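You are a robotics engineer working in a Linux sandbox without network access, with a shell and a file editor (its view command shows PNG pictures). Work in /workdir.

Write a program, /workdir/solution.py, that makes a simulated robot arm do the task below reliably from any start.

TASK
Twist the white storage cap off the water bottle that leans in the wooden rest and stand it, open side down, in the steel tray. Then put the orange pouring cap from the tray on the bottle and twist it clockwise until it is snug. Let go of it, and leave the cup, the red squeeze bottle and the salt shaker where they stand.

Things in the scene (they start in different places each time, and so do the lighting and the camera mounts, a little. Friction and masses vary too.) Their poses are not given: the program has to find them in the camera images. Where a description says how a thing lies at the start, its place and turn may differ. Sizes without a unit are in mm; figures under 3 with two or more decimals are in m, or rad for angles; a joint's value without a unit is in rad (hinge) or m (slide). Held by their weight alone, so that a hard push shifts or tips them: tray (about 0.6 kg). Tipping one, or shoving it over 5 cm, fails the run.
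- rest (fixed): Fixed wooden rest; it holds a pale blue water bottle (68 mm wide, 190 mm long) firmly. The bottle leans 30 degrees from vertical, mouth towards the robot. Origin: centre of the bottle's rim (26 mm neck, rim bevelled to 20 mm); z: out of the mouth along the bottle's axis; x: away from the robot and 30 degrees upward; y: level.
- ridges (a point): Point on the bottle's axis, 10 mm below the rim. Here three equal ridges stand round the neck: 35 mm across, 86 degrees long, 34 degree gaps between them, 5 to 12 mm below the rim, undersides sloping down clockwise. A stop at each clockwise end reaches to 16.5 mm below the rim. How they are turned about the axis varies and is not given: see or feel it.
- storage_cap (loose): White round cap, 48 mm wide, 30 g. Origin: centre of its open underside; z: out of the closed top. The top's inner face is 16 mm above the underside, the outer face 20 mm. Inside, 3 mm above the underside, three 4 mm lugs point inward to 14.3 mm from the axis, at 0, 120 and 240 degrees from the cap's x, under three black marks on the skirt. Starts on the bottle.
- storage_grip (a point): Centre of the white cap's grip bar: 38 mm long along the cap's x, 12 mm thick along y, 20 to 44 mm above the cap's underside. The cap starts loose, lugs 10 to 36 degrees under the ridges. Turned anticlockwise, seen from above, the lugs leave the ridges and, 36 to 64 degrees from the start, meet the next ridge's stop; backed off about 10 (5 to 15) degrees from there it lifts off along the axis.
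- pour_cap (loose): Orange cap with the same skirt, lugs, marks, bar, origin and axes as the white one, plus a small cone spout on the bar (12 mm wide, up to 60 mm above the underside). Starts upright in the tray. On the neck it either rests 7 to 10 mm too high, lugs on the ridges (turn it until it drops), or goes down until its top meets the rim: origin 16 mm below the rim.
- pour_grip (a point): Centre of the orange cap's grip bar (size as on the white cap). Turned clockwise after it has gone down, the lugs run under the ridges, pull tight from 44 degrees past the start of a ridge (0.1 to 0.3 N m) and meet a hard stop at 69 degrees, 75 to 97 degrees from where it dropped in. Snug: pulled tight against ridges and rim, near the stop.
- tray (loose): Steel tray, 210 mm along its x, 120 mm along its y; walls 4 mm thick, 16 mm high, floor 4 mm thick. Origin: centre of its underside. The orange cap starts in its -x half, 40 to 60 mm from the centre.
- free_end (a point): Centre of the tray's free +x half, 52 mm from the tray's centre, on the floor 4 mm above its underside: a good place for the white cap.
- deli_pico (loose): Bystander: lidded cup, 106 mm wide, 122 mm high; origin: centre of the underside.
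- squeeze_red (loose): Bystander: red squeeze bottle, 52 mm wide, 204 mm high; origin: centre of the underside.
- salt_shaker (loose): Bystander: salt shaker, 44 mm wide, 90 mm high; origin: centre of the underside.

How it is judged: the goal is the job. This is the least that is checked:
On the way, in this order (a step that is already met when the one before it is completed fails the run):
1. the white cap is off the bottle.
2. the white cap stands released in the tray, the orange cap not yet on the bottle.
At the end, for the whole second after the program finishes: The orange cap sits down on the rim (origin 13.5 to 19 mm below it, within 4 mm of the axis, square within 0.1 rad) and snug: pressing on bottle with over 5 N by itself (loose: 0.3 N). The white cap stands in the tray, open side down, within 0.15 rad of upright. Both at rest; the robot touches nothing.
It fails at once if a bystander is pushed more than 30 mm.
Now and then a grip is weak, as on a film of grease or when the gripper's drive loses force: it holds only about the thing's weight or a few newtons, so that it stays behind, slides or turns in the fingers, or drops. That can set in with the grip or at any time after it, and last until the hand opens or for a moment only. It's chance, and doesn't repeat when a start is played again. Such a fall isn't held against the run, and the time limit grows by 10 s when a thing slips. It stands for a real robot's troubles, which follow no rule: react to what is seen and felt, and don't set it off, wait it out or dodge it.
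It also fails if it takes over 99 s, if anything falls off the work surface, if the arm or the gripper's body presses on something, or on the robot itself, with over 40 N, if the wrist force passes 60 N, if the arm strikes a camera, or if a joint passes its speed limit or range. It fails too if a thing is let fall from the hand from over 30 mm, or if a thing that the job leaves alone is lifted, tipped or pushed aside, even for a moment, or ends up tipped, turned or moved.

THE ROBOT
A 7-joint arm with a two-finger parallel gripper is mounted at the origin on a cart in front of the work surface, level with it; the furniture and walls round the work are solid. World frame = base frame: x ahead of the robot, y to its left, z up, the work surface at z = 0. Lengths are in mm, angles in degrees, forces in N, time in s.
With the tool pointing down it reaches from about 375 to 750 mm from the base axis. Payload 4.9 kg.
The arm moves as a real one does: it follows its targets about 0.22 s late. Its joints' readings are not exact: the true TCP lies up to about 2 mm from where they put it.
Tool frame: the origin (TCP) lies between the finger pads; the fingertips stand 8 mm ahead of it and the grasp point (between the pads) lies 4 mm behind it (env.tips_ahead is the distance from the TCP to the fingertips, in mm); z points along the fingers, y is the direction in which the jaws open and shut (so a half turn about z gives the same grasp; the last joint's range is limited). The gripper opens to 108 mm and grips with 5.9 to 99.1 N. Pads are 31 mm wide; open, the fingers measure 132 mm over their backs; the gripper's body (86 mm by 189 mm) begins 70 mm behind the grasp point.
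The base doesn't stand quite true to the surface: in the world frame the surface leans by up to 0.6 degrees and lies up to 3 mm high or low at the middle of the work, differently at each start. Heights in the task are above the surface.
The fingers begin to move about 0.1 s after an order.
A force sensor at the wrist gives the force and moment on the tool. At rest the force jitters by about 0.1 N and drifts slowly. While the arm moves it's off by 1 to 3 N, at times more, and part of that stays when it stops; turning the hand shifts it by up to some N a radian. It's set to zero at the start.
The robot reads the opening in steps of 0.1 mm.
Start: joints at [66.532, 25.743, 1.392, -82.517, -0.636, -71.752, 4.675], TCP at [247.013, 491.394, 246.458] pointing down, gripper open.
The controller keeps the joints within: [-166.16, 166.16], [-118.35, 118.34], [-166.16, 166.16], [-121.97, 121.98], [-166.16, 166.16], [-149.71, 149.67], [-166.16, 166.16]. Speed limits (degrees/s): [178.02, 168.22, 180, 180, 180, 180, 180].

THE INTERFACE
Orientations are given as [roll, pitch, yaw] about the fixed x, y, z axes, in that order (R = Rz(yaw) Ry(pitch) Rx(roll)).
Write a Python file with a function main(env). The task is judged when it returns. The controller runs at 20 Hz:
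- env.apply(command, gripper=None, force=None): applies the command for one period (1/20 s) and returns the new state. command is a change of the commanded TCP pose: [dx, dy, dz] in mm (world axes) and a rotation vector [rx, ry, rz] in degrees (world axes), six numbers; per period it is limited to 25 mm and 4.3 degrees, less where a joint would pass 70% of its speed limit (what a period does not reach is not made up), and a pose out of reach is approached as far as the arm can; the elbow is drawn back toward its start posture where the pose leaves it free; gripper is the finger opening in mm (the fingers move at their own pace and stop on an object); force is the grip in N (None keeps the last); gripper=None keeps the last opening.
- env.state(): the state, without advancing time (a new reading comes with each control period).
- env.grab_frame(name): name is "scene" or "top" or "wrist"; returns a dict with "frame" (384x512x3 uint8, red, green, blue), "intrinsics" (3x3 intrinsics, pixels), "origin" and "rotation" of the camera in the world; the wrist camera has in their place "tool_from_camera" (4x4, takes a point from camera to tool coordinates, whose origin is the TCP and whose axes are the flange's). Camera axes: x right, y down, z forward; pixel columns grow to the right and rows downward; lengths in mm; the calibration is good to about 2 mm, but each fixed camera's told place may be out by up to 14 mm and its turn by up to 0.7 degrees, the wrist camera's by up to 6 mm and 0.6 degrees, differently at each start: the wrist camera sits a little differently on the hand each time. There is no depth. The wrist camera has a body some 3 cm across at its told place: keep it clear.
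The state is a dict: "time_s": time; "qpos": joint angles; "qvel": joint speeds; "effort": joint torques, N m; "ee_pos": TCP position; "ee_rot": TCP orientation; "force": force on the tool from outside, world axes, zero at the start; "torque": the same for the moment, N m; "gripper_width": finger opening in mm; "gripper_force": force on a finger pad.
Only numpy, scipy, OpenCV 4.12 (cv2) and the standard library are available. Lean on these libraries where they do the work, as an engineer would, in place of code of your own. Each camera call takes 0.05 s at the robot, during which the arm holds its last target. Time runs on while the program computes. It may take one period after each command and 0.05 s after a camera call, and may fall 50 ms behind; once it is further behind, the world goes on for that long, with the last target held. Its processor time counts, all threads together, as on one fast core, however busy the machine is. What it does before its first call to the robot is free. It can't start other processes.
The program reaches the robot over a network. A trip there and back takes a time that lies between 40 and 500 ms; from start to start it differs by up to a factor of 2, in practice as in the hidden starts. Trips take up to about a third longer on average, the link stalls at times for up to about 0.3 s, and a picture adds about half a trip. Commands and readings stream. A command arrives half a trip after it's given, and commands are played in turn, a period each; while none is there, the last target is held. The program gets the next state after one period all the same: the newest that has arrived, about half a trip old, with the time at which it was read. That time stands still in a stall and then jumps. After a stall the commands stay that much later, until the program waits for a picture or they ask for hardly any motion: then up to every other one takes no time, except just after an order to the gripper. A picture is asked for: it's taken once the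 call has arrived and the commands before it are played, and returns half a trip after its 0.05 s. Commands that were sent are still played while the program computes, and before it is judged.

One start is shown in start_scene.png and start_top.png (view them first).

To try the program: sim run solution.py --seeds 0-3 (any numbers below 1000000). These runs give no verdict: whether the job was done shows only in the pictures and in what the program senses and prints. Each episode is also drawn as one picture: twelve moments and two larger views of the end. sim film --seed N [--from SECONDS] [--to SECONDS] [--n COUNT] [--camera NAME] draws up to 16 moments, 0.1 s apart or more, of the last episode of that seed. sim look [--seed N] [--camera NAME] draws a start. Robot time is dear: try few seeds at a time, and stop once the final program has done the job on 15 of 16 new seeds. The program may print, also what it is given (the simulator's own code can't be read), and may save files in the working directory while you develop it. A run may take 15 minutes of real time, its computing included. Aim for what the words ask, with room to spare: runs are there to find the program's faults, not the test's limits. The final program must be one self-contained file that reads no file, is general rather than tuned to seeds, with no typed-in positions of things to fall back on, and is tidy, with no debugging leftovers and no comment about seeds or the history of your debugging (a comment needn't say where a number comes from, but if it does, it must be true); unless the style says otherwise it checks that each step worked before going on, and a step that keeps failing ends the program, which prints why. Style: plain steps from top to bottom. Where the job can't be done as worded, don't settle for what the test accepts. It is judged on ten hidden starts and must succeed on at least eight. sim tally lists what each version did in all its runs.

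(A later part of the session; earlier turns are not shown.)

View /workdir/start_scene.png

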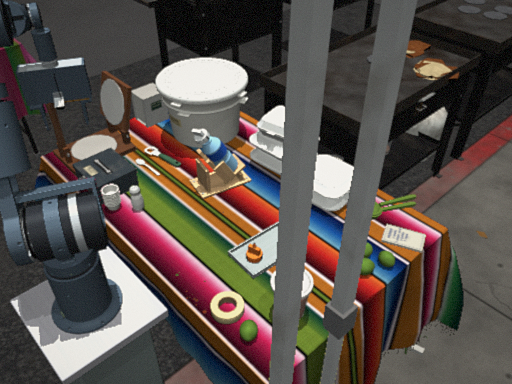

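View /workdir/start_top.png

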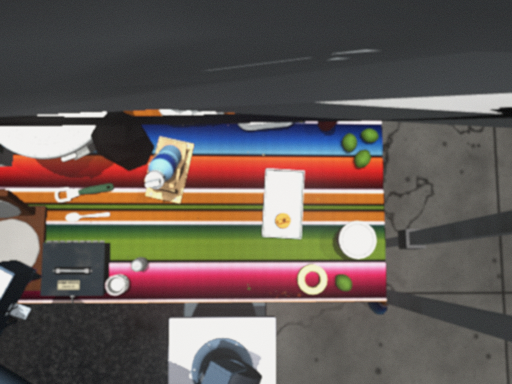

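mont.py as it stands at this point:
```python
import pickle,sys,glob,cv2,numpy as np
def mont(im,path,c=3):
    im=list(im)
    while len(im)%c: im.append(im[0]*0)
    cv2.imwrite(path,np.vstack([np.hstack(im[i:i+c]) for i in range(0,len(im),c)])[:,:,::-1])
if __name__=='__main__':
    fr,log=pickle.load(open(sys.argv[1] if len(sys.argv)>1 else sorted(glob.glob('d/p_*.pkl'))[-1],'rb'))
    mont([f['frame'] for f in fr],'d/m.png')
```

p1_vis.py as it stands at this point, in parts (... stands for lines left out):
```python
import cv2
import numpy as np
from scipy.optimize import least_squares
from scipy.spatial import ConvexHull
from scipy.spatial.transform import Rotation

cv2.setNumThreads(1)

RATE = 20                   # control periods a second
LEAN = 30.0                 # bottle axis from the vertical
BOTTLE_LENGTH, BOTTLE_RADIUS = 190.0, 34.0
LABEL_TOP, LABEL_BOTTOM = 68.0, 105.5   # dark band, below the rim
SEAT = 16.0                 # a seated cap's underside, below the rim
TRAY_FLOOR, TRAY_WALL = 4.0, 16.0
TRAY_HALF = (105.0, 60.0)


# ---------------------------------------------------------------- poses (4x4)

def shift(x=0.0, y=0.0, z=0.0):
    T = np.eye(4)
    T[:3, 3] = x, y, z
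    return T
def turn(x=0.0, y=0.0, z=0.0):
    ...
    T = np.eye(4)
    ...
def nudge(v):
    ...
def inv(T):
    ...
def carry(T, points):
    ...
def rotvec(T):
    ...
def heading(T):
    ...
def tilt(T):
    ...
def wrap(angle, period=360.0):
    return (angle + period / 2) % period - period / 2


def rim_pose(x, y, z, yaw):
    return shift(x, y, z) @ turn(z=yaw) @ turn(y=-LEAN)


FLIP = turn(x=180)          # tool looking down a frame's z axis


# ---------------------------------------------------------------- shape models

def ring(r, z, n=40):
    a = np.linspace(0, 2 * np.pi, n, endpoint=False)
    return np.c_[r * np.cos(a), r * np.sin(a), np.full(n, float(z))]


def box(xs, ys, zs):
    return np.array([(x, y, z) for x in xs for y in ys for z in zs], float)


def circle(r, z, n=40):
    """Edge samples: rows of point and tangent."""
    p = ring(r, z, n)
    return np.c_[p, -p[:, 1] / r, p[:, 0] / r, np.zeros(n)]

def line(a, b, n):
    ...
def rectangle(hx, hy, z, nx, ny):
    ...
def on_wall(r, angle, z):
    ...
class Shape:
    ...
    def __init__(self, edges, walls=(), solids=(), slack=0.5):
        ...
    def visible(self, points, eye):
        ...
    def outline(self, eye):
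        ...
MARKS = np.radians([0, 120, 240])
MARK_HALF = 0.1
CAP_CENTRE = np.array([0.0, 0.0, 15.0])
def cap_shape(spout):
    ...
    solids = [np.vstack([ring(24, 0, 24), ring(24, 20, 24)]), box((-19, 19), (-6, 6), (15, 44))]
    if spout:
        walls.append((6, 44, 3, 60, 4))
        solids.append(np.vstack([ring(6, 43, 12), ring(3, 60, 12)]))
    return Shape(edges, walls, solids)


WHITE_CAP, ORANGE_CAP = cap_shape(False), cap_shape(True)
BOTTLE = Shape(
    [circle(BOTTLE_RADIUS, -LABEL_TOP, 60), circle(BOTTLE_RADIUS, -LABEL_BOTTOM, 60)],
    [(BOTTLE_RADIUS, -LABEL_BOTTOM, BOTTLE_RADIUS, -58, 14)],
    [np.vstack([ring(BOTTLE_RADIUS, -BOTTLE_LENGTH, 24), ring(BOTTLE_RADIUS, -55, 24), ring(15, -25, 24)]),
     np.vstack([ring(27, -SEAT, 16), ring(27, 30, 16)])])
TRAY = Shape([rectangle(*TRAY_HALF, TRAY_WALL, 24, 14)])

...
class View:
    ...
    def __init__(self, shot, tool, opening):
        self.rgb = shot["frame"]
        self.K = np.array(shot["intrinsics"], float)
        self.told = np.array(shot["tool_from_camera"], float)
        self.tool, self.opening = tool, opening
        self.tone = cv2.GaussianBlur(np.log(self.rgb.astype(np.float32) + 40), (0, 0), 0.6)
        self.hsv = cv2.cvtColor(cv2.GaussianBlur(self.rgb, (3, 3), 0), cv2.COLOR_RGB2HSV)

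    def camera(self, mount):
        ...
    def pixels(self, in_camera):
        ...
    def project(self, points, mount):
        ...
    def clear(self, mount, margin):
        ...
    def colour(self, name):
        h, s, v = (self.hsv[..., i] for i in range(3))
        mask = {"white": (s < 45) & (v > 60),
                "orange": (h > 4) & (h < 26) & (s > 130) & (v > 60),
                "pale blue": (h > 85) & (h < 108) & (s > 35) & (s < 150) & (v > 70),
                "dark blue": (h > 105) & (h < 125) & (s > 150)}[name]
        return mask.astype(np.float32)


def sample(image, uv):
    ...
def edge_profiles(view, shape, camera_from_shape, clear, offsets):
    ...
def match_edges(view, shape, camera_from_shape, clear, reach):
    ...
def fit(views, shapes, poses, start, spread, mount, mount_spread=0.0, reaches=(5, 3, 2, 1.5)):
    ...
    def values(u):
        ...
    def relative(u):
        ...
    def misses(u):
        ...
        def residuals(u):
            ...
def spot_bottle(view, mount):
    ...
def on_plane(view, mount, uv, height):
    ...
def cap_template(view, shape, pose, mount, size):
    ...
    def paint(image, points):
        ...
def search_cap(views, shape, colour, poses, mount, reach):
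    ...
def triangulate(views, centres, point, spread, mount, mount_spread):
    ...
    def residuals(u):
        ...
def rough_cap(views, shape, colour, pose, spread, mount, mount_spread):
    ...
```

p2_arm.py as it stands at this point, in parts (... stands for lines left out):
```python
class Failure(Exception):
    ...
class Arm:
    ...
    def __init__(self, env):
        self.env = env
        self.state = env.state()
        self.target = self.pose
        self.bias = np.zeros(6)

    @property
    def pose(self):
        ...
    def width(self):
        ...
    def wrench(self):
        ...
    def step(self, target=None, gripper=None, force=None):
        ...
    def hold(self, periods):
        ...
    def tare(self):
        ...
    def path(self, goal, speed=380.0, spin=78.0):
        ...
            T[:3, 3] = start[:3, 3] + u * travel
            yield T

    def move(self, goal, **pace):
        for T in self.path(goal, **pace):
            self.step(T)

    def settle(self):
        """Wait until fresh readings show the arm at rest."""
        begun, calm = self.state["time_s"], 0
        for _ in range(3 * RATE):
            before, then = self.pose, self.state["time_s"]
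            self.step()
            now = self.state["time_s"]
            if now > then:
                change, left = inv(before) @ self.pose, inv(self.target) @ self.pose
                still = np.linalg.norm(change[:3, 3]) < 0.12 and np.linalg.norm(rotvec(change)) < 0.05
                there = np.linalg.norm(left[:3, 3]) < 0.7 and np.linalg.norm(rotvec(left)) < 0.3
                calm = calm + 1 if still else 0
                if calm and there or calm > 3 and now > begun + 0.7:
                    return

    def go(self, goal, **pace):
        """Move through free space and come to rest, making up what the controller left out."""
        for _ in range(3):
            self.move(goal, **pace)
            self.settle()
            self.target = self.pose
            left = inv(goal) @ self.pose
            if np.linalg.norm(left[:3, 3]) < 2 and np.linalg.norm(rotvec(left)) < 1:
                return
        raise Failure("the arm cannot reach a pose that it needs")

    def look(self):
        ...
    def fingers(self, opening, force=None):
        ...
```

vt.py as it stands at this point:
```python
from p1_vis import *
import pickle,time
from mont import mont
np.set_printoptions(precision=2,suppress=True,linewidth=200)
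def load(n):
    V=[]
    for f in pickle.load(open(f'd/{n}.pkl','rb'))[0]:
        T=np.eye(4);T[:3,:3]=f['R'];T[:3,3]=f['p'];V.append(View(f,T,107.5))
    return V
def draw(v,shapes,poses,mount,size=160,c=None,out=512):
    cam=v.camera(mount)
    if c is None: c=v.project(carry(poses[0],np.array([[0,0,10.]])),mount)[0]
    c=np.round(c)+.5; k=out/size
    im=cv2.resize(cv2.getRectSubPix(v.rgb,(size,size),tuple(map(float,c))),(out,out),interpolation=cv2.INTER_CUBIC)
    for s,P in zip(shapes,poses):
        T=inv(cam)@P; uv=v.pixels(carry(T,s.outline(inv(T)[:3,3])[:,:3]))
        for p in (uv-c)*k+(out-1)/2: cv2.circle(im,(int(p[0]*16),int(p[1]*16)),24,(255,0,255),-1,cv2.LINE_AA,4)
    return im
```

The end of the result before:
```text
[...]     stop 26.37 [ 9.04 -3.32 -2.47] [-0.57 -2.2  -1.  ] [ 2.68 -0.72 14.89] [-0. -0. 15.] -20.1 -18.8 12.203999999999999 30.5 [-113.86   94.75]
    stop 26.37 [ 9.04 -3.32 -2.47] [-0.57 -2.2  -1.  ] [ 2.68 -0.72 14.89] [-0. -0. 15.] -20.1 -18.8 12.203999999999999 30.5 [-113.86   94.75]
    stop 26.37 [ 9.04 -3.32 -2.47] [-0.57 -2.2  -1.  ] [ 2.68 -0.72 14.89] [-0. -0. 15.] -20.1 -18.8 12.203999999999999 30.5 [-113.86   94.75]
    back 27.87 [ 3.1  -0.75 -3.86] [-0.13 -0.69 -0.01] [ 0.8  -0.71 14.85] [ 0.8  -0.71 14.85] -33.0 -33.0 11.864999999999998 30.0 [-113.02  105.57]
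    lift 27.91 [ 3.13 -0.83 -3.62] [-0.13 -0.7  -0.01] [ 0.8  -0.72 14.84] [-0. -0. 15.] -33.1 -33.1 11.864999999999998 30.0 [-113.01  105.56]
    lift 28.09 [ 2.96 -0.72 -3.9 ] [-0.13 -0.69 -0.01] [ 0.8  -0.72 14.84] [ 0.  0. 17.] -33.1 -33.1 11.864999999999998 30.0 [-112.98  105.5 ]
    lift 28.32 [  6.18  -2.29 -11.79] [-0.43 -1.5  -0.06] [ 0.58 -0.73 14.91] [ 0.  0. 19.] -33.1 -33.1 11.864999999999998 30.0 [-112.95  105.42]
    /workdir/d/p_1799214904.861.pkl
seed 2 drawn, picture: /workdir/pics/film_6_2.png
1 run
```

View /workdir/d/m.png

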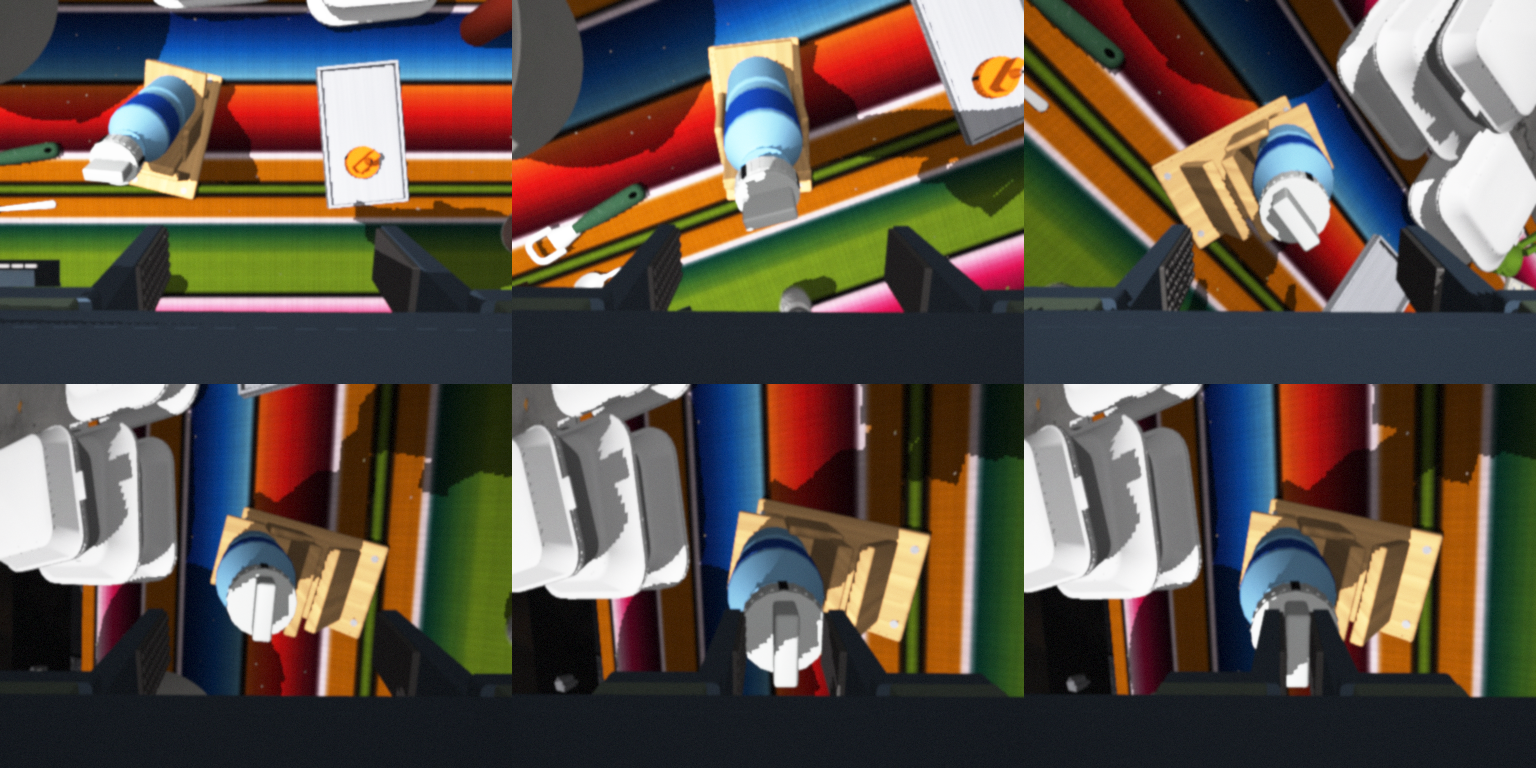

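```bash
cd /workdir; mv d/p_*.pkl d/ex1.pkl; python3 - <<'E'
s=open('p1_vis.py').read()
s=s.replace("68.0, 105.5","66.5, 104.5")
s=s.replace('''FLIP = turn(x=180)          # tool looking down a frame's z axis
''','''FLIP = turn(x=180)          # tool looking down a frame's z axis


def hand_angles(tool):
    """A tool orientation as a swing from straight down (x, y) and a spin about the fingers."""
    up = -tool[:3, 2]
    swing = np.array([-up[1], up[0]]) / max(np.hypot(up[0], up[1]), 1e-9) * tilt(tool @ FLIP)
    return np.r_[swing, wrap(heading(turn(*-swing) @ tool) - 20) + 20]


def hand_pose(position, angles):
    return shift(*position) @ turn(*angles[:2]) @ turn(z=angles[2]) @ FLIP
''')
s+='''

def fit_bottle(views, rough_rim):
    """The rim's pose, the white cap's pose and the camera mount, from views all round the cap."""
    cap, mount, _ = rough_cap(views, WHITE_CAP, "white", rim_pose(*rough_rim) @ shift(z=-SEAT),
                              20, np.zeros(6), MOUNT_SPREAD)

    def poses(x):
        rim = rim_pose(*x[:4]) @ turn(y=x[4])
        return [rim, rim @ shift(x[5], x[6], -SEAT) @ turn(z=x[7])]

    spin = heading(inv(rim_pose(*rough_rim)) @ cap)
    start = np.r_[(cap @ shift(z=SEAT))[:3, 3], rough_rim[3], 0, 0, 0, spin]
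    x, mount, share = fit(views, [BOTTLE, WHITE_CAP], poses, start, [10, 10, 10, 10, 0.3, 1.5, 1.5, 10],
                          mount, MOUNT_SPREAD, (8, 5, 3, 2, 1.5))
    note("bottle", x, mount, share)
    if share.min() < 0.45:
        raise Failure("the bottle and its white cap do not match the pictures")
    return *poses(x), mount


def fit_cap(views, cap, guess, mount, wobble):
    """A cap's pose near a guess whose turn need not be known, and the share of its edges found."""
    pose, _, _ = rough_cap(views, cap.shape, cap.colour, guess, 10, mount, 0.0)
    x, _, share = fit(views, [cap.shape], lambda x: [pose @ nudge(x)], np.zeros(6),
                      [5, 5, 5, wobble, wobble, 10], mount)
    return pose @ nudge(x), share[0]


def plan_view(view, mount, image, height, pitch):
    """An image laid out on a level plane, with the matrix from its pixels to world x, y."""
    rows, cols = image.shape[:2]
    corners = np.array([(0, 0), (cols, 0), (cols, rows), (0, rows)], np.float32)
    ground = on_plane(view, mount, corners, height)[:, :2]
    low = ground.min(0)
    size = np.ceil((ground.max(0) - low) / pitch).astype(int)
    H = cv2.getPerspectiveTransform(corners, ((ground - low) / pitch).astype(np.float32))
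    return cv2.warpPerspective(image, H, tuple(size)), np.c_[np.eye(2) * pitch, low]


def spot_tray(view, mount):
    """Rough poses of the tray (a grey rectangle with the orange cap in it) and of that cap."""
    pitch = 4.0
    grey, to_world = plan_view(view, mount, view.colour("grey"), TRAY_WALL, pitch)
    orange, _ = plan_view(view, mount, view.colour("orange"), TRAY_WALL, pitch)
    y, x = np.mgrid[-36:37, -36:37] * pitch
    best = (0, None)
    for yaw in range(0, 360, 4):
        c, s = np.cos(np.radians(yaw)), np.sin(np.radians(yaw))
        along, across = c * x + s * y, c * y - s * x
        out = np.maximum(abs(along) - TRAY_HALF[0], abs(across) - TRAY_HALF[1])
        floor, band = out < 0, (out > 2) & (out < 16)
        spot = np.hypot(along + 50, across) < 24
        score = (cv2.filter2D(grey, -1, floor / floor.sum() - band / band.sum())
                 + cv2.filter2D(orange, -1, 0.2 * spot / spot.sum()))
        _, top, _, at = cv2.minMaxLoc(score)
        if top > best[0]:
            best = (top, shift(*to_world @ np.r_[at, 1]) @ turn(z=yaw))
    note("tray score", best[0])
    if best[0] < 0.55:
        raise Failure("the tray with the orange cap is not in sight")
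    return best[1], best[1] @ shift(-50, 0, TRAY_FLOOR)


def fit_tray(views, tray, cap, mount):
    """The tray's pose, its height taken from the cap that stands in it."""
    tray = tray @ shift(z=cap[2, 3] - TRAY_FLOOR - tray[2, 3])
    x, _, share = fit(views, [TRAY], lambda x: [tray @ shift(x[0], x[1]) @ turn(z=x[2])],
                      np.zeros(3), [10, 10, 5], mount, reaches=(12, 6, 3))
    note("tray", x, share)
    return tray @ shift(x[0], x[1]) @ turn(z=x[2])


def fit_in_hand(view, cap, held, mount):
    """The cap's pose in the tool frame: between flat pads it can only slide and pitch."""
    def poses(x):
        return [view.tool @ shift(x[0], x[1], x[2]) @ turn(y=x[3]) @ held]

    x, _, share = fit([view], [cap.shape], poses, np.zeros(4), [2, 0.5, 3, 3], mount, reaches=(6, 3, 2, 1.5))
    note("in hand", x, share)
    return inv(view.tool) @ poses(x)[0], share[0]
'''
s=s.replace('''        mask = {"white": (s < 45) & (v > 60),
''','''        mask = {"white": (s < 45) & (v > 60),
                "grey": (s < 60) & (v > 35),
''')
s=s.replace("TRAY_HALF = (105.0, 60.0)\n","TRAY_HALF = (105.0, 60.0)\nMOUNT_SPREAD = np.array([3, 3, 3, 0.4, 0.4, 0.4])\n")
s=s.replace("WHITE_CAP, ORANGE_CAP = cap_shape(False), cap_shape(True)\n",'''Cap = namedtuple("Cap", "colour shape")
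WHITE, ORANGE = Cap("white", cap_shape(False)), Cap("orange", cap_shape(True))
''').replace('WHITE_CAP, "white"','WHITE.shape, "white"').replace("WHITE_CAP","WHITE.shape")
s="from collections import namedtuple\n\n"+s
open('p1_vis.py','w').write(s)

s=open('p2_arm.py').read()
a=s.index("    def path(");b=s.index("    def settle")
s=s[:a]+'''    def move(self, goal, speed=380.0, spin=78.0):
        """A straight move that starts and ends gently."""
        start, angles = self.target[:3, 3], hand_angles(self.target)
        travel, rotation = goal[:3, 3] - start, hand_angles(goal) - angles
        cruise = int(RATE * max(np.linalg.norm(travel) / speed, np.linalg.norm(rotation) / spin)) + 1
        pace = np.convolve(np.ones(cruise), np.ones(min(cruise, 6)))
        for u in np.cumsum(pace) / pace.sum():
            self.step(hand_pose(start + u * travel, angles + u * rotation))

'''+s[b:]
s=s.replace('''            self.target = self.pose
            left = inv(goal) @ self.pose
            if np.linalg.norm(left[:3, 3]) < 2 and np.linalg.norm(rotvec(left)) < 1:
                return
''','''            left = inv(goal) @ self.pose
            if np.linalg.norm(left[:3, 3]) < 1 and np.linalg.norm(rotvec(left)) < 0.4:
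                return
            self.hold(4)
            self.target = self.pose
''')
s=s.replace('''        self.target = self.pose
        self.bias = np.zeros(6)
''','''        self.target = self.pose
        self.bias = np.zeros(6)
        self.hold(8)
        self.target = self.pose
''')
s+='''
    def best_turn(self, frame, period, wrist):
        """Of the turns of a tool pose that differ by period, the one that puts the last joint nearest wrist."""
        wanted = hand_angles(self.pose)[2] + self.state["qpos"][6] - wrist
        return period * np.round((wanted - hand_angles(frame)[2]) / period)

    def yielding_step(self, axis, advance=0.0, spin=0.0, press=None):
        """One period along and about the z of the frame `axis`, giving way to side forces;
        with press given, also holding that force along the axis."""
        force = self.wrench[:3] @ axis[:3, :3]
        side = np.linalg.norm(force[:2])
        give = np.r_[force[:2] * 0.3 * np.clip(side - 2, 0, 10) / max(side, 1e-6), 0] / RATE
        if press is not None:
            give[2] = 0.03 * np.clip(force[2] - press, -15, 30) / RATE
        target = turn(*(spin * axis[:3, 2])) @ self.target
        target[:3, 3] = self.target[:3, 3] + axis[:3, :3] @ (give + (0, 0, advance))
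        self.step(target)

    def slide(self, axis, distance, lead, limit):
        """Move along the axis until the force against the move passes limit (then True).
        The target never runs more than lead ahead of the reading, which bounds the overshoot."""
        way = np.sign(distance) * axis[:3, 2]
        left = abs(distance)
        for _ in range(int(RATE * (2 + abs(distance) / lead))):
            ahead = (self.target - self.pose)[:3, 3] @ way
            if -self.wrench[:3] @ way > limit:
                return True
            if left < 1e-6:
                return False
            advance = np.clip(min(lead - ahead, lead / 6), 0, left)
            self.yielding_step(axis, advance=np.sign(distance) * advance)
            left -= advance
        return True

    def twist(self, axis, angle, limit, press):
        """Turn about the axis until the torque passes limit or the bar prises the fingers open.
        Returns "stop", "prised" or "free", and the tool pose at that moment."""
        way, width = np.sign(angle), self.width
        left = abs(angle)
        for _ in range(int(RATE * (2 + abs(angle) / 8))):
            ahead = way * rotvec(self.target @ inv(self.pose)) @ axis[:3, 2]
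            if -way * self.wrench[3:] @ axis[:3, 2] > limit:
                return "stop", self.pose
            if self.width > width + 1:
                return "prised", self.pose
            if left < 1e-6 and ahead < 1:
                break
            spin = np.clip(min(8 - ahead, 1.1), 0, left)
            self.yielding_step(axis, spin=way * spin, press=press)
            left -= spin
        return "free", self.pose
'''
open('p2_arm.py','w').write(s)
E
cat > p3_job.py <<'E'


# ---------------------------------------------------------------- the job

GRIP_HEIGHT = 34.0
SURVEY = shift(460, 30, 400) @ turn(y=-12) @ FLIP


def note(*a):
    print(*[np.round(x, 2) if not isinstance(x, str) else x for x in a])


def grip(arm, cap, pose, mount, wrist):
    over = pose @ shift(z=GRIP_HEIGHT) @ FLIP
    tool = pose @ turn(z=arm.best_turn(over, 180, wrist)) @ shift(z=GRIP_HEIGHT) @ FLIP
    arm.step(gripper=40)
    arm.move(tool @ shift(z=-40))
    arm.go(tool, speed=100)
    arm.tare()
    arm.fingers(0, 20)
    note("gripped", arm.state["time_s"], arm.width, arm.wrench, arm.state["qpos"])
    held = inv(tool) @ pose
    fit_in_hand(arm.look(), cap, held, mount)
    return held


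def main(env):
    arm = Arm(env)
    mount = np.zeros(6)
    arm.move(shift(z=130) @ arm.target)
    arm.go(SURVEY)
    survey = arm.look()
    score, rough = spot_bottle(survey, mount)
    tray, orange = spot_tray(survey, mount)
    arm.go(shift(tray[0, 3] - 20, tray[1, 3] + 40, 230) @ FLIP)
    tray_views = [survey, arm.look()]
    rim = rim_pose(*rough)
    side = shift(*rim[:3, 3]) @ turn(z=rough[3]) @ shift(-15, 0, 80) @ turn(y=-5) @ FLIP
    arm.move(shift(z=side[2, 3] - arm.target[2, 3]) @ arm.target)
    arm.go(side)
    views = [survey, arm.look()]
    for spin in (100, -20):
        arm.go(rim @ shift(z=65) @ turn(z=spin - rough[3]) @ FLIP)
        views.append(arm.look())
    rim, white, mount = fit_bottle(views, rough)
    orange, share = fit_cap(tray_views, ORANGE, orange, mount, 0.3)
    tray = fit_tray(tray_views, tray, orange, mount)
    note("orange", orange[:3, 3], heading(orange), share, tray[:3, 3], heading(tray))

    def where(name):
        c = inv(rim) @ arm.pose @ held
        note(name, arm.state["time_s"], c[:3, 3], heading(c), arm.wrench[:3] @ rim[:3, :3], arm.wrench[3:] @ rim[:3, 2], arm.width, arm.state["qpos"][6])

    held = grip(arm, WHITE, white, mount, 45)
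    off = (inv(rim) @ white)[:3, 3]
    arm.move(rim @ shift(-off[0], -off[1], 0.2) @ inv(rim) @ arm.target, speed=10)
    arm.hold(4); where("centred")
    how, at = arm.twist(rim, 75, 0.25, 0)
    where(how)
    stop = heading(inv(rim) @ at @ held) - 1.5
    gap = stop - 10
    spin = wrap(gap - heading(inv(rim) @ arm.target @ held))
    for _ in range(10):
        arm.yielding_step(rim, spin=spin / 10, press=0)
    arm.step(force=10)
    for _ in range(7):
        arm.yielding_step(rim, press=0)
    where("backed")
    if arm.slide(rim, 6, 2, 8) or arm.slide(rim, 12, 6, 8):
        where("blocked"); return
    where("lifted")
    arm.step(force=30)
    arm.move(arm.target @ shift(z=-17), speed=100)
    fit_in_hand(arm.look(), WHITE, held, mount)
    spot = tray @ shift(52, 0, TRAY_FLOOR)
    aside = (spot - rim)[:3, 3] * (1, 1, 0)
    aside = shift(*(90 * aside / np.linalg.norm(aside)))
    arm.move(aside @ arm.target)
    spin = np.clip(hand_angles(arm.target)[2], -60, 90)
    down = hand_pose(spot[:3, 3] + (0, 0, GRIP_HEIGHT), (0, 0, spin))
    arm.move(shift(z=35) @ down)
    arm.go(shift(z=4) @ down, speed=120)
    fit_in_hand(arm.look(), WHITE, held, mount)
    arm.step(force=7); arm.tare()
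    hit = arm.slide(np.eye(4), -7, 1.5, 3)
    note("touch", hit, arm.state["time_s"], (arm.pose - down)[:3, 3], arm.wrench)
    arm.fingers(40)
    note("open", (arm.pose - down)[:3, 3], arm.wrench)
    arm.move(shift(z=65) @ down)
    arm.step(gripper=108)
    over = orange @ shift(z=100) @ FLIP
    arm.go(orange @ turn(z=arm.best_turn(over, 180, -30)) @ shift(z=100) @ FLIP)
    o2, share = fit_cap(tray_views + [arm.look()], ORANGE, orange, mount, 0.3)
    note("orange", (inv(orange) @ o2)[:3, 3], heading(o2), share)
    orange = o2
    held = grip(arm, ORANGE, orange, mount, -30)
    arm.step(force=30)
    arm.move(shift(z=25) @ arm.target, speed=100)
    fit_in_hand(arm.look(), ORANGE, held, mount)
    seat = rim @ shift(z=-SEAT) @ turn(z=gap)
    spin = 120 * np.round((75 - hand_angles(seat @ inv(held))[2]) / 120)
    seat = seat @ turn(z=spin)
    arm.move(aside @ seat @ shift(z=35) @ inv(held))
    arm.move(seat @ shift(z=35) @ inv(held))
    arm.go(seat @ shift(z=20) @ inv(held), speed=100)
    fit_in_hand(arm.look(), ORANGE, held, mount)
    arm.step(force=10); arm.tare()
    hit = arm.slide(rim, -17.5, 4, 6); where("down %s" % hit)
    if hit: return
    hit = arm.slide(rim, -5, 0.8, 4); where("seat %s" % hit)
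    arm.step(force=35)
    how, at = arm.twist(rim, -105, 0.6, 3)
    where(how); note("turned", wrap(gap - heading(inv(rim) @ at @ held), 120) % 120)
    spin = wrap(heading(inv(rim) @ at) + 2 - heading(inv(rim) @ arm.target))
    for _ in range(5):
        arm.yielding_step(rim, spin=spin / 5, press=0)
    arm.fingers(40); where("open")
    arm.move(arm.target @ shift(z=-50), speed=150)
    arm.step(gripper=108)
    arm.go(arm.target); views = [arm.look()]
    arm.go(side); views.append(arm.look())
    c, share = fit_cap(views, ORANGE, seat, mount, 3)
    c = inv(rim) @ c
    note("final", c[:3, 3], tilt(c), (gap - heading(c)) % 120, share)
E
cat > mk.sh <<'E'
cat p1_vis.py p2_arm.py p3_job.py dev.py > run.py
E
sh mk.sh; sim run run.py --seeds 2; cat > last.py <<'E'
import pickle,glob,sys
from mont import mont
f=sys.argv[1] if len(sys.argv)>1 else sorted(glob.glob('d/p_*.pkl'))[-1]
mont([f['frame'] for f in pickle.load(open(f,'rb'))[0]],'d/m.png',4)
E
python3 last.py
```

View /workdir/d/m.png

```text
seed 2: stopped at 31.60 s: the force at the wrist passed 60 N (31.6 s, 0.74 s of it while the program computed)
  peaks (forces smoothed over 0.04 s; joint_speed as a share of its limit): {'wrist_N': 60.76, 'joint_speed': 0.41}
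  printed:
    tray score 0.99
    bottle [518.35 175.3  219.49 -13.39  -0.12  -3.05   0.33 -81.07] [-0.11 -2.05 -3.08  0.22 -0.37  0.05] [0.86 0.8 ]
    tray [2.11 2.54 1.09] [0.57]
    orange [ 523.18 -121.55   -1.32] -50.25 0.71 [ 562.23 -124.16   -5.32] 5.09
    gripped 19.41 11.86 [ 0.2  -0.02 -0.24 -0.01 -0.06  0.  ] [  48.56   15.79  -13.63 -114.24  -34.2   -34.88  -23.74]
    in hand [-0.34 -0.01  0.47 -0.65] [0.71]
    centred 20.65 [ -0.4    0.29 -15.86] -81.07 [-0.27 -0.01 -0.45] -0.0 11.86 -25.04
    stop 23.96 [  0.01  -0.28 -16.04] -23.0 [-0.31 -1.74  2.08] -0.36 11.86 -81.48
    backed 24.85 [ -0.14  -0.08 -15.57] -32.91 [-0.35  0.01 -0.26] 0.01 11.98 -73.13
    lifted 27.16 [ 0.03 -0.01 -2.34] -34.5 [-0.16  0.01 -0.48] 0.0 11.98 -73.12
    in hand [-0.21  0.02 -1.05 -0.46] [0.87]
    /workdir/d/p_1799215164.511.pkl
seed 2 drawn, picture: /workdir/pics/film_7_2.png
1 run
```

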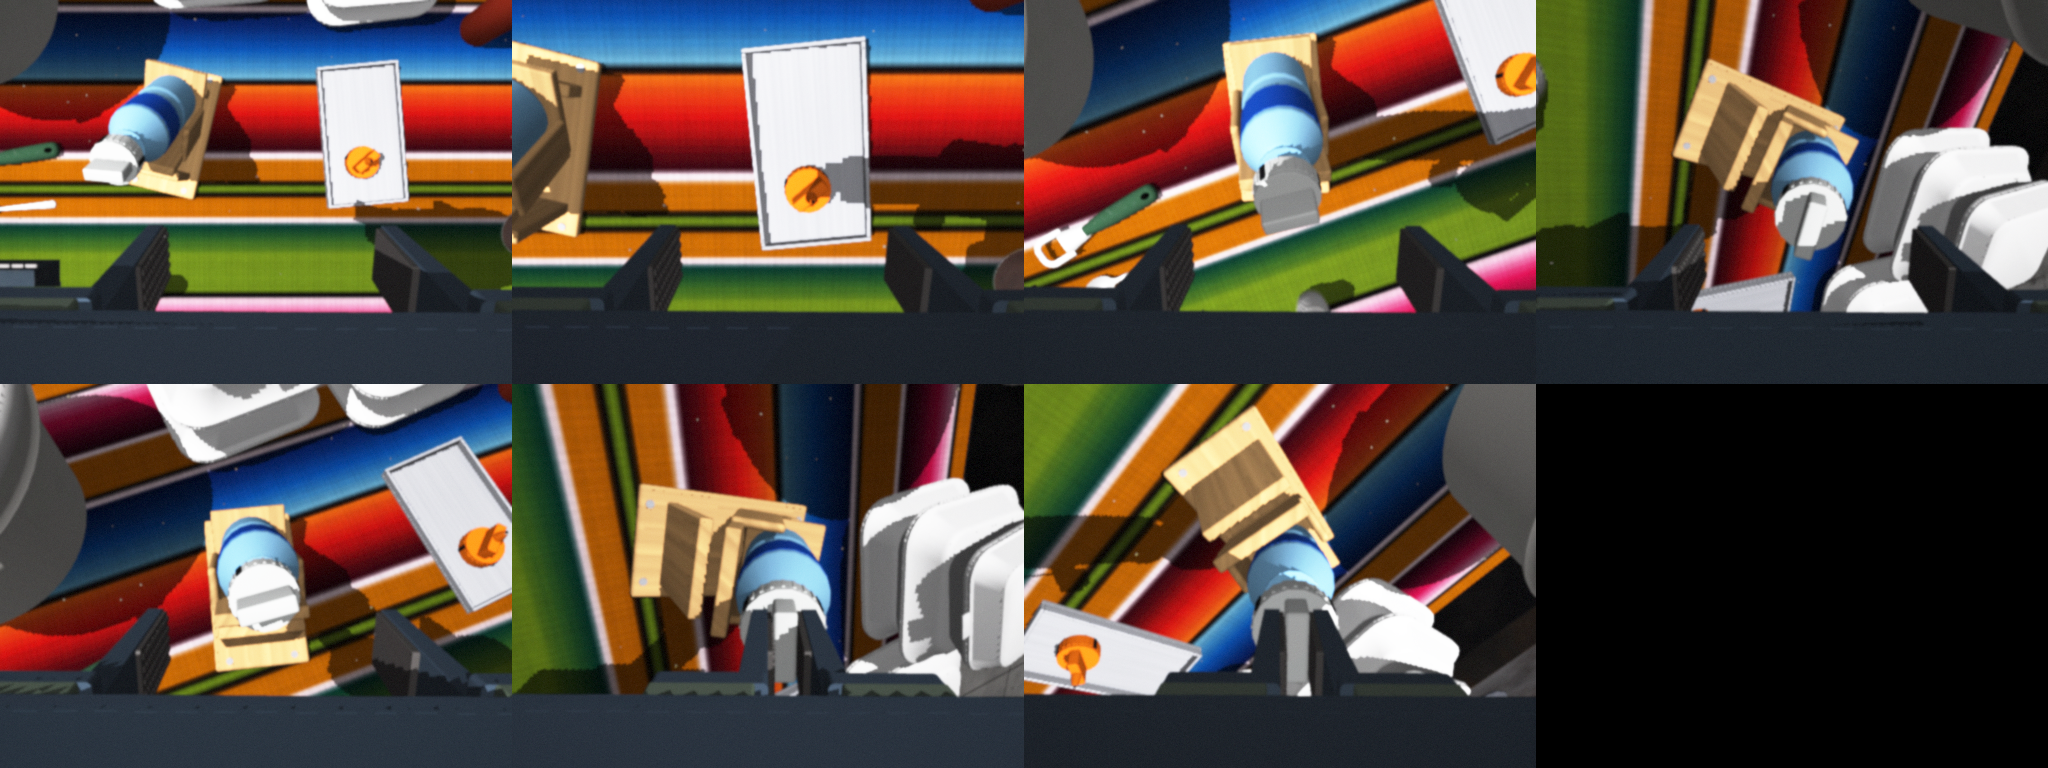

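```bash
cd /workdir; mv d/p_*.pkl d/ex2.pkl; python3 - <<'E'
s=open('p3_job.py').read()
s=s.replace("shift(tray[0, 3] - 20, tray[1, 3] + 40, 230) @ FLIP","shift(tray[0, 3] + 10, tray[1, 3] - 50, 200) @ turn(z=-20) @ FLIP")
s=s.replace("""    arm.move(shift(z=side[2, 3] - arm.target[2, 3]) @ arm.target)
""","""    arm.move(shift(y=-170) @ side)
""")
s=s.replace("arm.go(shift(z=4) @ down, speed=120)","arm.step(force=8)\n    arm.go(shift(z=7) @ down, speed=120)").replace("arm.step(force=7); arm.tare()","arm.tare()").replace("-7, 1.5, 3)","-10, 2, 3)")
open('p3_job.py','w').write(s)
E
sh mk.sh; sim run run.py --seeds 2;python3 last.py
```

View /workdir/d/m.png

```text
seed 2: stopped at 33.21 s: the program stopped with an error, or used up its computing time (33.21 s, 0.94 s of it while the program computed)
  peaks (forces smoothed over 0.04 s; joint_speed as a share of its limit): {'wrist_N': 5.67, 'joint_speed': 0.41}
  printed:
    Traceback (most recent call last):
      File "/workdir/run.py", line 770, in main
        try: _main(env)
             ~~~~~^^^^^
      File "/workdir/run.py", line 718, in main
        note("touch", hit, arm.state["time_s"], (arm.pose - down)[:3, 3], arm.wrench)
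        ~~~~^^^^^^^^^^^^^^^^^^^^^^^^^^^^^^^^^^^^^^^^^^^^^^^^^^^^^^^^^^^^^^^^^^^^^^^^^
      File "/workdir/run.py", line 641, in note
        print(*[np.round(x, 2) if not isinstance(x, str) else x for x in a])
                ~~~~~~~~^^^^^^
    numpy._core._exceptions._UFuncOutputCastingError: Cannot cast ufunc 'multiply' output from dtype('float64') to dtype('bool') with casting rule 'same_kind'
    tray score 0.99
    bottle [518.56 175.41 218.75 -13.44  -0.1   -3.02   0.28 -80.86] [-0.22 -2.52 -2.7   0.2  -0.37  0.03] [0.87 0.8 ]
    tray [2.97 3.27 0.96] [0.59]
    orange [ 523.7  -120.57    0.92] -47.21 0.79 [ 563.03 -123.37   -3.08] 4.96
    gripped 20.15 11.86 [ 0.43 -0.09 -0.21 -0.02 -0.13  0.01] [  48.62   15.92  -13.73 -114.21  -34.17  -34.8   -23.9 ]
    in hand [-0.34 -0.02  0.52 -0.58] [0.72]
    centred 21.35 [ -0.42   0.23 -15.86] -80.86 [-0.24 -0.02 -0.24] 0.0 11.86 -25.18
    stop 24.68 [  0.06  -0.45 -16.04] -22.96 [ 0.3  -2.17  0.84] -0.37 11.86 -81.43
    backed 25.57 [ -0.17  -0.29 -15.61] -31.93 [-0.01 -0.1   0.2 ] -0.01 11.98 -73.96
    lifted 28.05 [-0.01 -0.06 -3.02] -34.46 [-0.47 -0.22 -0.62] 0.01 11.98 -73.19
    in hand [-0.32 -0.04 -1.   -0.37] [0.85]
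    in hand [-0.64 -0.14  0.95 -0.34] [0.73]
    /workdir/d/p_1799215237.704.pkl
seed 2 drawn, picture: /workdir/pics/film_8_2.png
1 run
```

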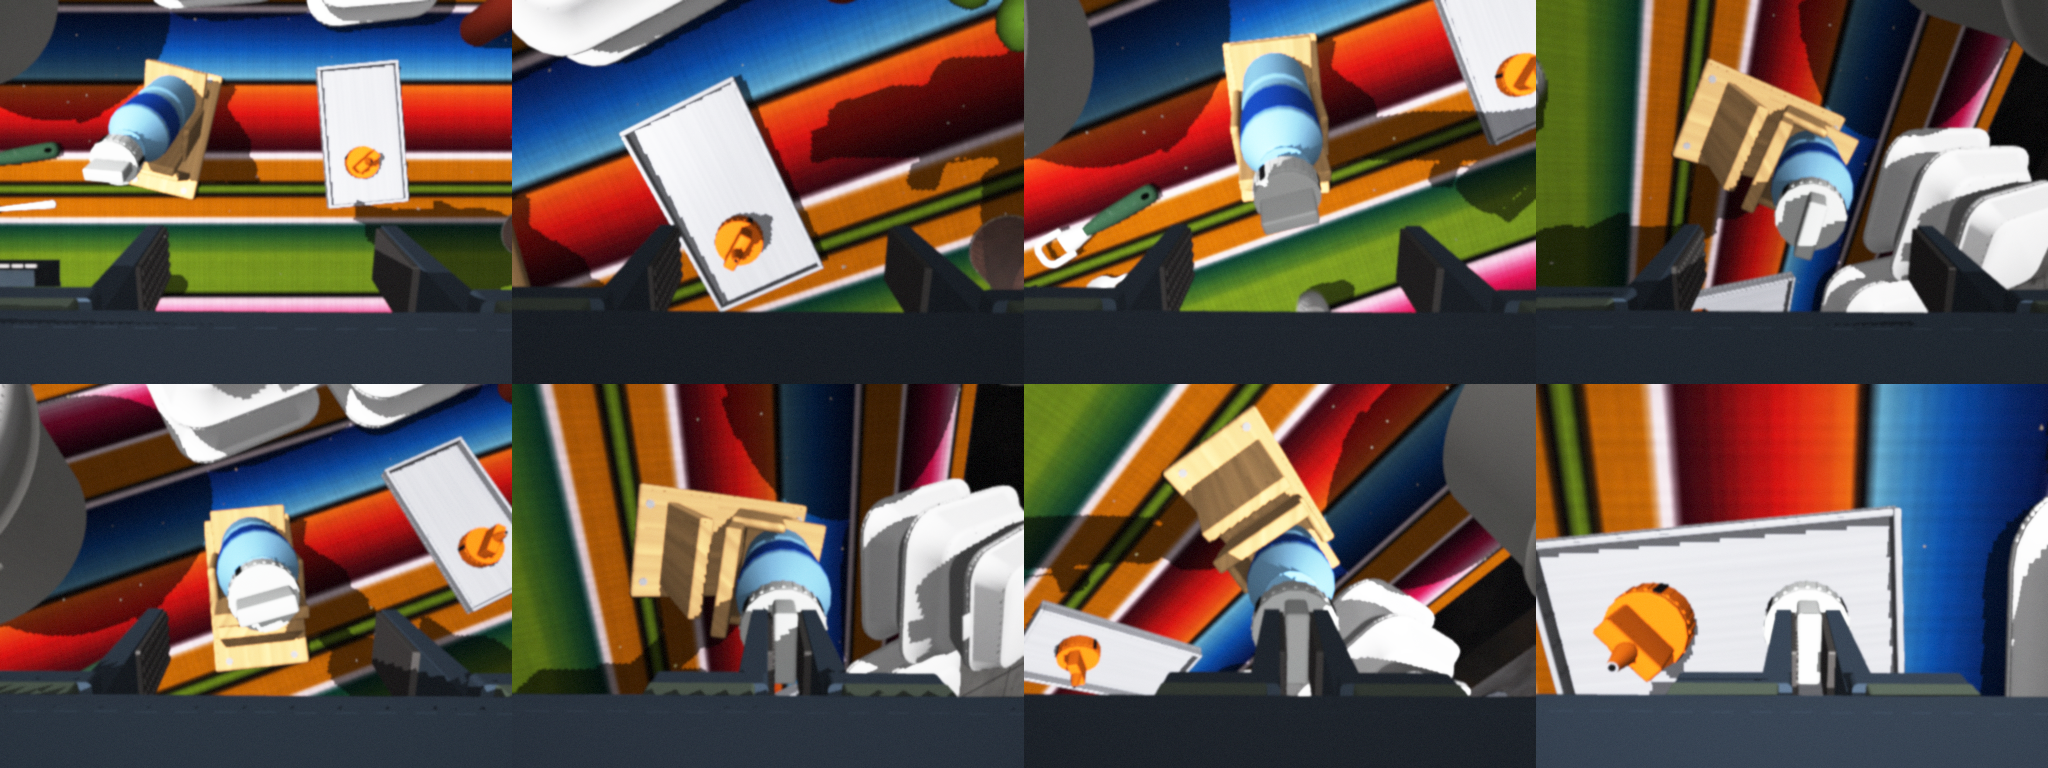

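```bash
cd /workdir; mv d/p_*.pkl d/ex3.pkl; sed -i 's/np.round(x, 2) if not isinstance(x, str) else x/np.round(x, 2) if not isinstance(x, (str, bool)) else x/' p3_job.py
sed -i 's/^from p1_vis import \*/import p1_vis\np1_vis.note=print\nfrom p1_vis import */; s/107.5))/f.get("w",107.5)))/' vt.py
cat > t2.py <<'E'
from vt import *
for n in ('ex2','ex3'):
    L=pickle.load(open(f'd/{n}.pkl','rb'))[1]
    for l in L[-14:]: print(round(l['time_s'],2),l['ee_pos'],l['target'][2,3].round(2),l['force']-l['bias'][:3])
V=load('ex3'); m=np.array([-0.22,-2.52,-2.7,.2,-.37,.03])
tray,o=spot_tray(V[0],m)
ims=[]
for idx in ([0,1],[0,1,4],[1,4],[0,1,4,7],[1,7]):
    o2,q=fit_cap([V[i] for i in idx],ORANGE,o,m,.3); print(idx,o2[:3,3],heading(o2),q)
    if idx==[0,1,4,7]:
        ims+=[draw(V[i],[ORANGE.shape],[o2],m,100 if i<7 else 150,out=450) for i in idx]
        t=fit_tray(V[:2],tray,o2,m); ims+=[draw(V[i],[TRAY],[t],m,240,out=450) for i in (0,1,7)]
mont(ims,'d/m.png',4)
E
python3 t2.py
```

View /workdir/d/m.png

```text
30.63 [ 614.29 -119.02   40.75] 36.68 [-10.96   6.86  44.1 ]
30.91 [ 614.29 -119.03   40.74] 36.68 [-11.39   6.76  45.35]
30.96 [ 614.62 -119.28   40.75] 36.68 [-9.69  5.11 43.04]
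31.0 [ 614.79 -119.42   40.75] 36.68 [-9.31  5.6  43.88]
31.06 [ 614.81 -119.44   40.75] 36.68 [-9.4   5.73 44.03]
31.1 [ 614.81 -119.45   40.75] 36.68 [-9.48  5.73 44.1 ]
31.16 [ 614.81 -119.44   40.74] 36.68 [-9.5   5.65 44.05]
31.2 [ 614.81 -119.43   40.74] 36.68 [-9.52  5.53 43.96]
31.26 [ 614.81 -119.43   40.75] 36.68 [-9.49  5.51 44.03]
31.27 [ 614.81 -119.44   40.74] 36.68 [-9.43  5.46 44.04]
31.36 [ 614.81 -119.43   40.75] 36.68 [-9.48  5.45 44.  ]
31.41 [ 614.81 -119.44   40.74] 36.68 [-9.55  5.57 43.98]
31.45 [ 614.81 -119.44   40.74] 36.68 [-9.56  5.62 43.88]
31.51 [ 614.81 -119.45   40.73] 36.68 [-10.04   5.94  46.84]
32.48 [ 614.86 -118.94   41.93] 41.58 [-0.06 -0.01  0.03]
32.48 [ 614.86 -118.94   41.93] 41.25 [-0.06 -0.01  0.03]
32.6 [ 614.85 -118.88   41.9 ] 40.92 [-0.12 -0.09 -0.01]
32.66 [ 614.87 -118.85   41.9 ] 40.58 [-0.03 -0.1   0.02]
32.71 [ 614.88 -118.84   41.89] 40.25 [-0.14 -0.07  0.06]
32.75 [ 614.89 -118.86   41.85] 39.92 [-0.07 -0.15  0.09]
32.8 [ 614.9  -118.88   41.73] 39.85 [-0.15 -0.13  0.18]
32.86 [ 614.9  -118.89   41.5 ] 39.73 [-0.14  0.03  0.09]
32.89 [ 614.9  -118.89   41.35] 39.5 [-0.21 -0.04 -0.03]
32.96 [ 614.91 -118.89   41.04] 39.35 [-0.21 -0.08  0.  ]
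33.01 [ 614.93 -118.89   40.81] 39.04 [ 0.07 -0.27  0.01]
33.06 [ 614.93 -118.89   40.59] 38.81 [-0.03 -0.21  0.3 ]
33.11 [ 614.93 -118.9    40.38] 38.59 [-0.1  -0.07  0.21]
33.15 [ 614.95 -118.9    40.22] 38.38 [-0.17  0.43  3.42]
tray score 1.0140392780303955
[0, 1] [ 523.7  -120.55    0.88] -47.22963235711109 0.7820069204152249
[0, 1, 4] [ 523.96 -120.99    1.95] -48.00264444460182 0.7418604651162791
[1, 4] [ 524.05 -120.97    2.55] -47.77180696926304 0.7411347517730497
[0, 1, 4, 7] [ 524.   -121.75    2.46] -47.84652004837158 0.7585585585585586
tray [-1.11 -0.61  1.35] [0.56]
[1, 7] [ 523.99 -121.85    2.56] -47.43017459471844 0.8089887640449438
```

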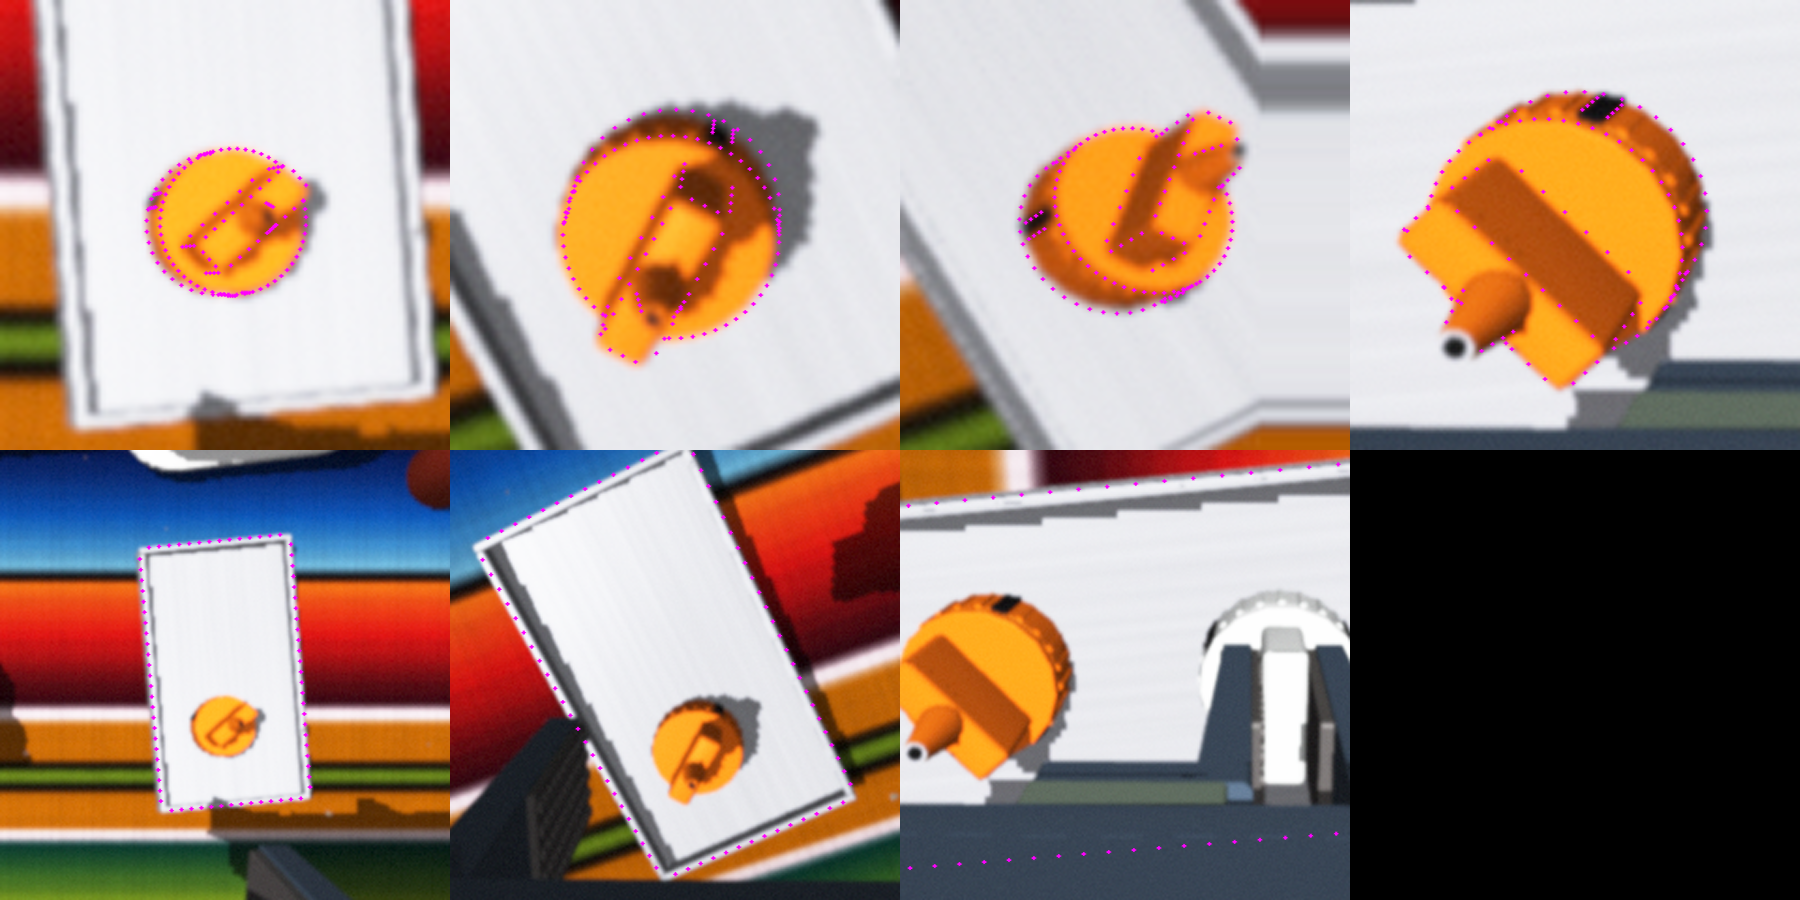

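```bash
cd /workdir; python3 - <<'E'
s=open('p1_vis.py').read()
s=s.replace("cv2.GaussianBlur(np.log(self.rgb.astype(np.float32) + 40), (0, 0), 0.6)","cv2.GaussianBlur(self.rgb.astype(np.float32) / 160, (0, 0), 0.6)")
open('p1_vis.py','w').write(s)
E
cat > t2.py <<'E'
from vt import *
def S(r,z=0): return np.diag([1+r/100,1+r/100,1+z/100,1])
for n,bi,oi in (('ex3',[0,2,3,4],[0,1]),('ex2',[0,2,3,4],[0,1]),('ex1',[0,1,2,3],None),('s2a',[0,1,2,3],[0,4,5]),('s3a',[0,1,2,3],[0,4,5]),('s4a',[0,1,2,3],[0,4,5])):
    V=load(n); print(n); W=[V[i] for i in bi]
    sc,b=spot_bottle(V[0],np.zeros(6)); rim,cap,m=fit_bottle(W,b)
    x,m2,q=fit(W,[BOTTLE,WHITE.shape],lambda x:[rim@nudge(x[:6])@shift(z=x[9])@S(x[6],x[10]),rim@nudge(x[:6])@inv(rim)@cap@shift(x[11],x[12])@S(x[7],x[8])],np.zeros(13),[5,5,5,2,.3,5,3,3,3,3,3,2,2],m,MOUNT_SPREAD)
    print('  scaled',x,m2,q)
    if oi:
        tray,o=spot_tray(V[0],m); O=[V[i] for i in oi]
        o2,q=fit_cap(O,ORANGE,o,m,.3); print('  orange',o2[:3,3],heading(o2),q)
        x,_,q=fit(O,[ORANGE.shape],lambda x:[o2@nudge(x[:6])@S(x[6],x[7])],np.zeros(8),[5,5,5,.3,.3,5,3,3],m); print('  scaled',x,q)
E
python3 t2.py
```

```text
ex3
bottle [518.47 175.22 217.9  -13.26  -0.27  -2.48   0.53 -80.82] [-0.62 -4.04 -3.55 -0.07 -0.28  0.19] [0.81 0.82]
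  scaled [-0.08 -0.42 -0.2   0.13  0.01 -0.    1.4  -0.28 -1.89  2.3   2.16 -0.44  0.05] [-0.98 -3.91 -3.03  0.01 -0.23  0.23] [0.81 0.8 ]
tray score 1.0065051317214966
  orange [ 523.41 -120.42    1.9 ] -48.05027192530855 0.7820069204152249
  scaled [ 0.12  0.06  0.49  0.05  0.01 -0.2  -0.45 -0.66] [0.8]
ex2
bottle [518.34 175.03 218.56 -13.09  -0.27  -2.59   0.63 -81.12] [-0.49 -3.5  -3.82 -0.02 -0.29  0.18] [0.81 0.8 ]
  scaled [-0.16 -0.35 -0.13  0.03  0.01  0.02  1.51 -0.16 -1.93  2.13  2.05 -0.37  0.12] [-0.92 -3.63 -3.61 -0.   -0.22  0.27] [0.81 0.8 ]
tray score 1.0065350532531738
  orange [ 522.8  -121.86   -0.23] 118.31793478984225 0.6689655172413793
  scaled [ 0.02  0.08 -0.44  0.   -0.08  7.17  0.18 -0.15] [0.76]
ex1
bottle [518.37 174.73 217.84 -13.13  -0.3   -2.77   0.83 -80.69] [-0.63 -3.94 -3.45 -0.05 -0.29  0.16] [0.86 0.84]
  scaled [ 0.01 -0.02 -0.09  0.03  0.01 -0.08  0.53 -0.37 -1.25  2.69  2.48 -0.03  0.01] [-0.66 -3.91 -2.89 -0.01 -0.29  0.21] [0.88 0.83]
s2a
bottle [521.92 151.76 214.08   5.29  -0.93  -2.85   0.38 -62.63] [-1.53  0.46  1.79  0.18  0.26  0.42] [0.89 0.68]
  scaled [-0.24 -0.1  -0.83  0.01 -0.24 -0.2   0.11 -0.03 -0.26  2.4   1.84 -0.01  0.15] [-1.35  0.63  2.74  0.25  0.23  0.41] [0.9 0.7]
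tray score 0.9699949622154236
  orange [ 504.72 -139.46    0.34] -20.24542137786644 0.6976190476190476
  scaled [-0.17  0.33  1.9   0.03 -0.04 -0.46 -0.93 -0.48] [0.72]
s3a
bottle [551.35 139.68 217.97 -13.67  -0.6   -2.65   0.52 -61.15] [ 0.28  4.49 -4.93  0.43 -0.11  0.62] [0.83 0.85]
  scaled [-0.08 -0.13  0.69  0.23 -0.23 -0.17 -0.36 -0.68 -1.53  2.22  1.98 -0.15  0.21] [ 0.41  5.23 -3.71  0.56 -0.14  0.54] [0.84 0.86]
tray score 0.9161474108695984
  orange [445.6  -50.93   6.11] -176.8938306597552 0.7959183673469388
  scaled [ 0.02  0.02  0.13  0.15  0.03 -0.59 -0.36 -0.54] [0.79]
s4a
bottle [518.33 175.38 216.88 -13.79  -0.5   -2.46   0.32 -79.97] [-0.73 -3.13 -1.67  0.11 -0.3   0.18] [0.87 0.81]
  scaled [-0.23  0.03 -0.77  0.01 -0.08 -0.19  0.83  0.22 -1.14  1.67  1.15 -0.11  0.08] [-0.92 -3.5  -1.44  0.11 -0.26  0.23] [0.86 0.82]
tray score 1.0175352096557617
  orange [ 524.11 -121.05    3.02] -169.26085582799186 0.585812356979405
  scaled [-0.01 -0.08  1.46  0.01  0.18 -0.81 -0.83 -1.01] [0.6]
```

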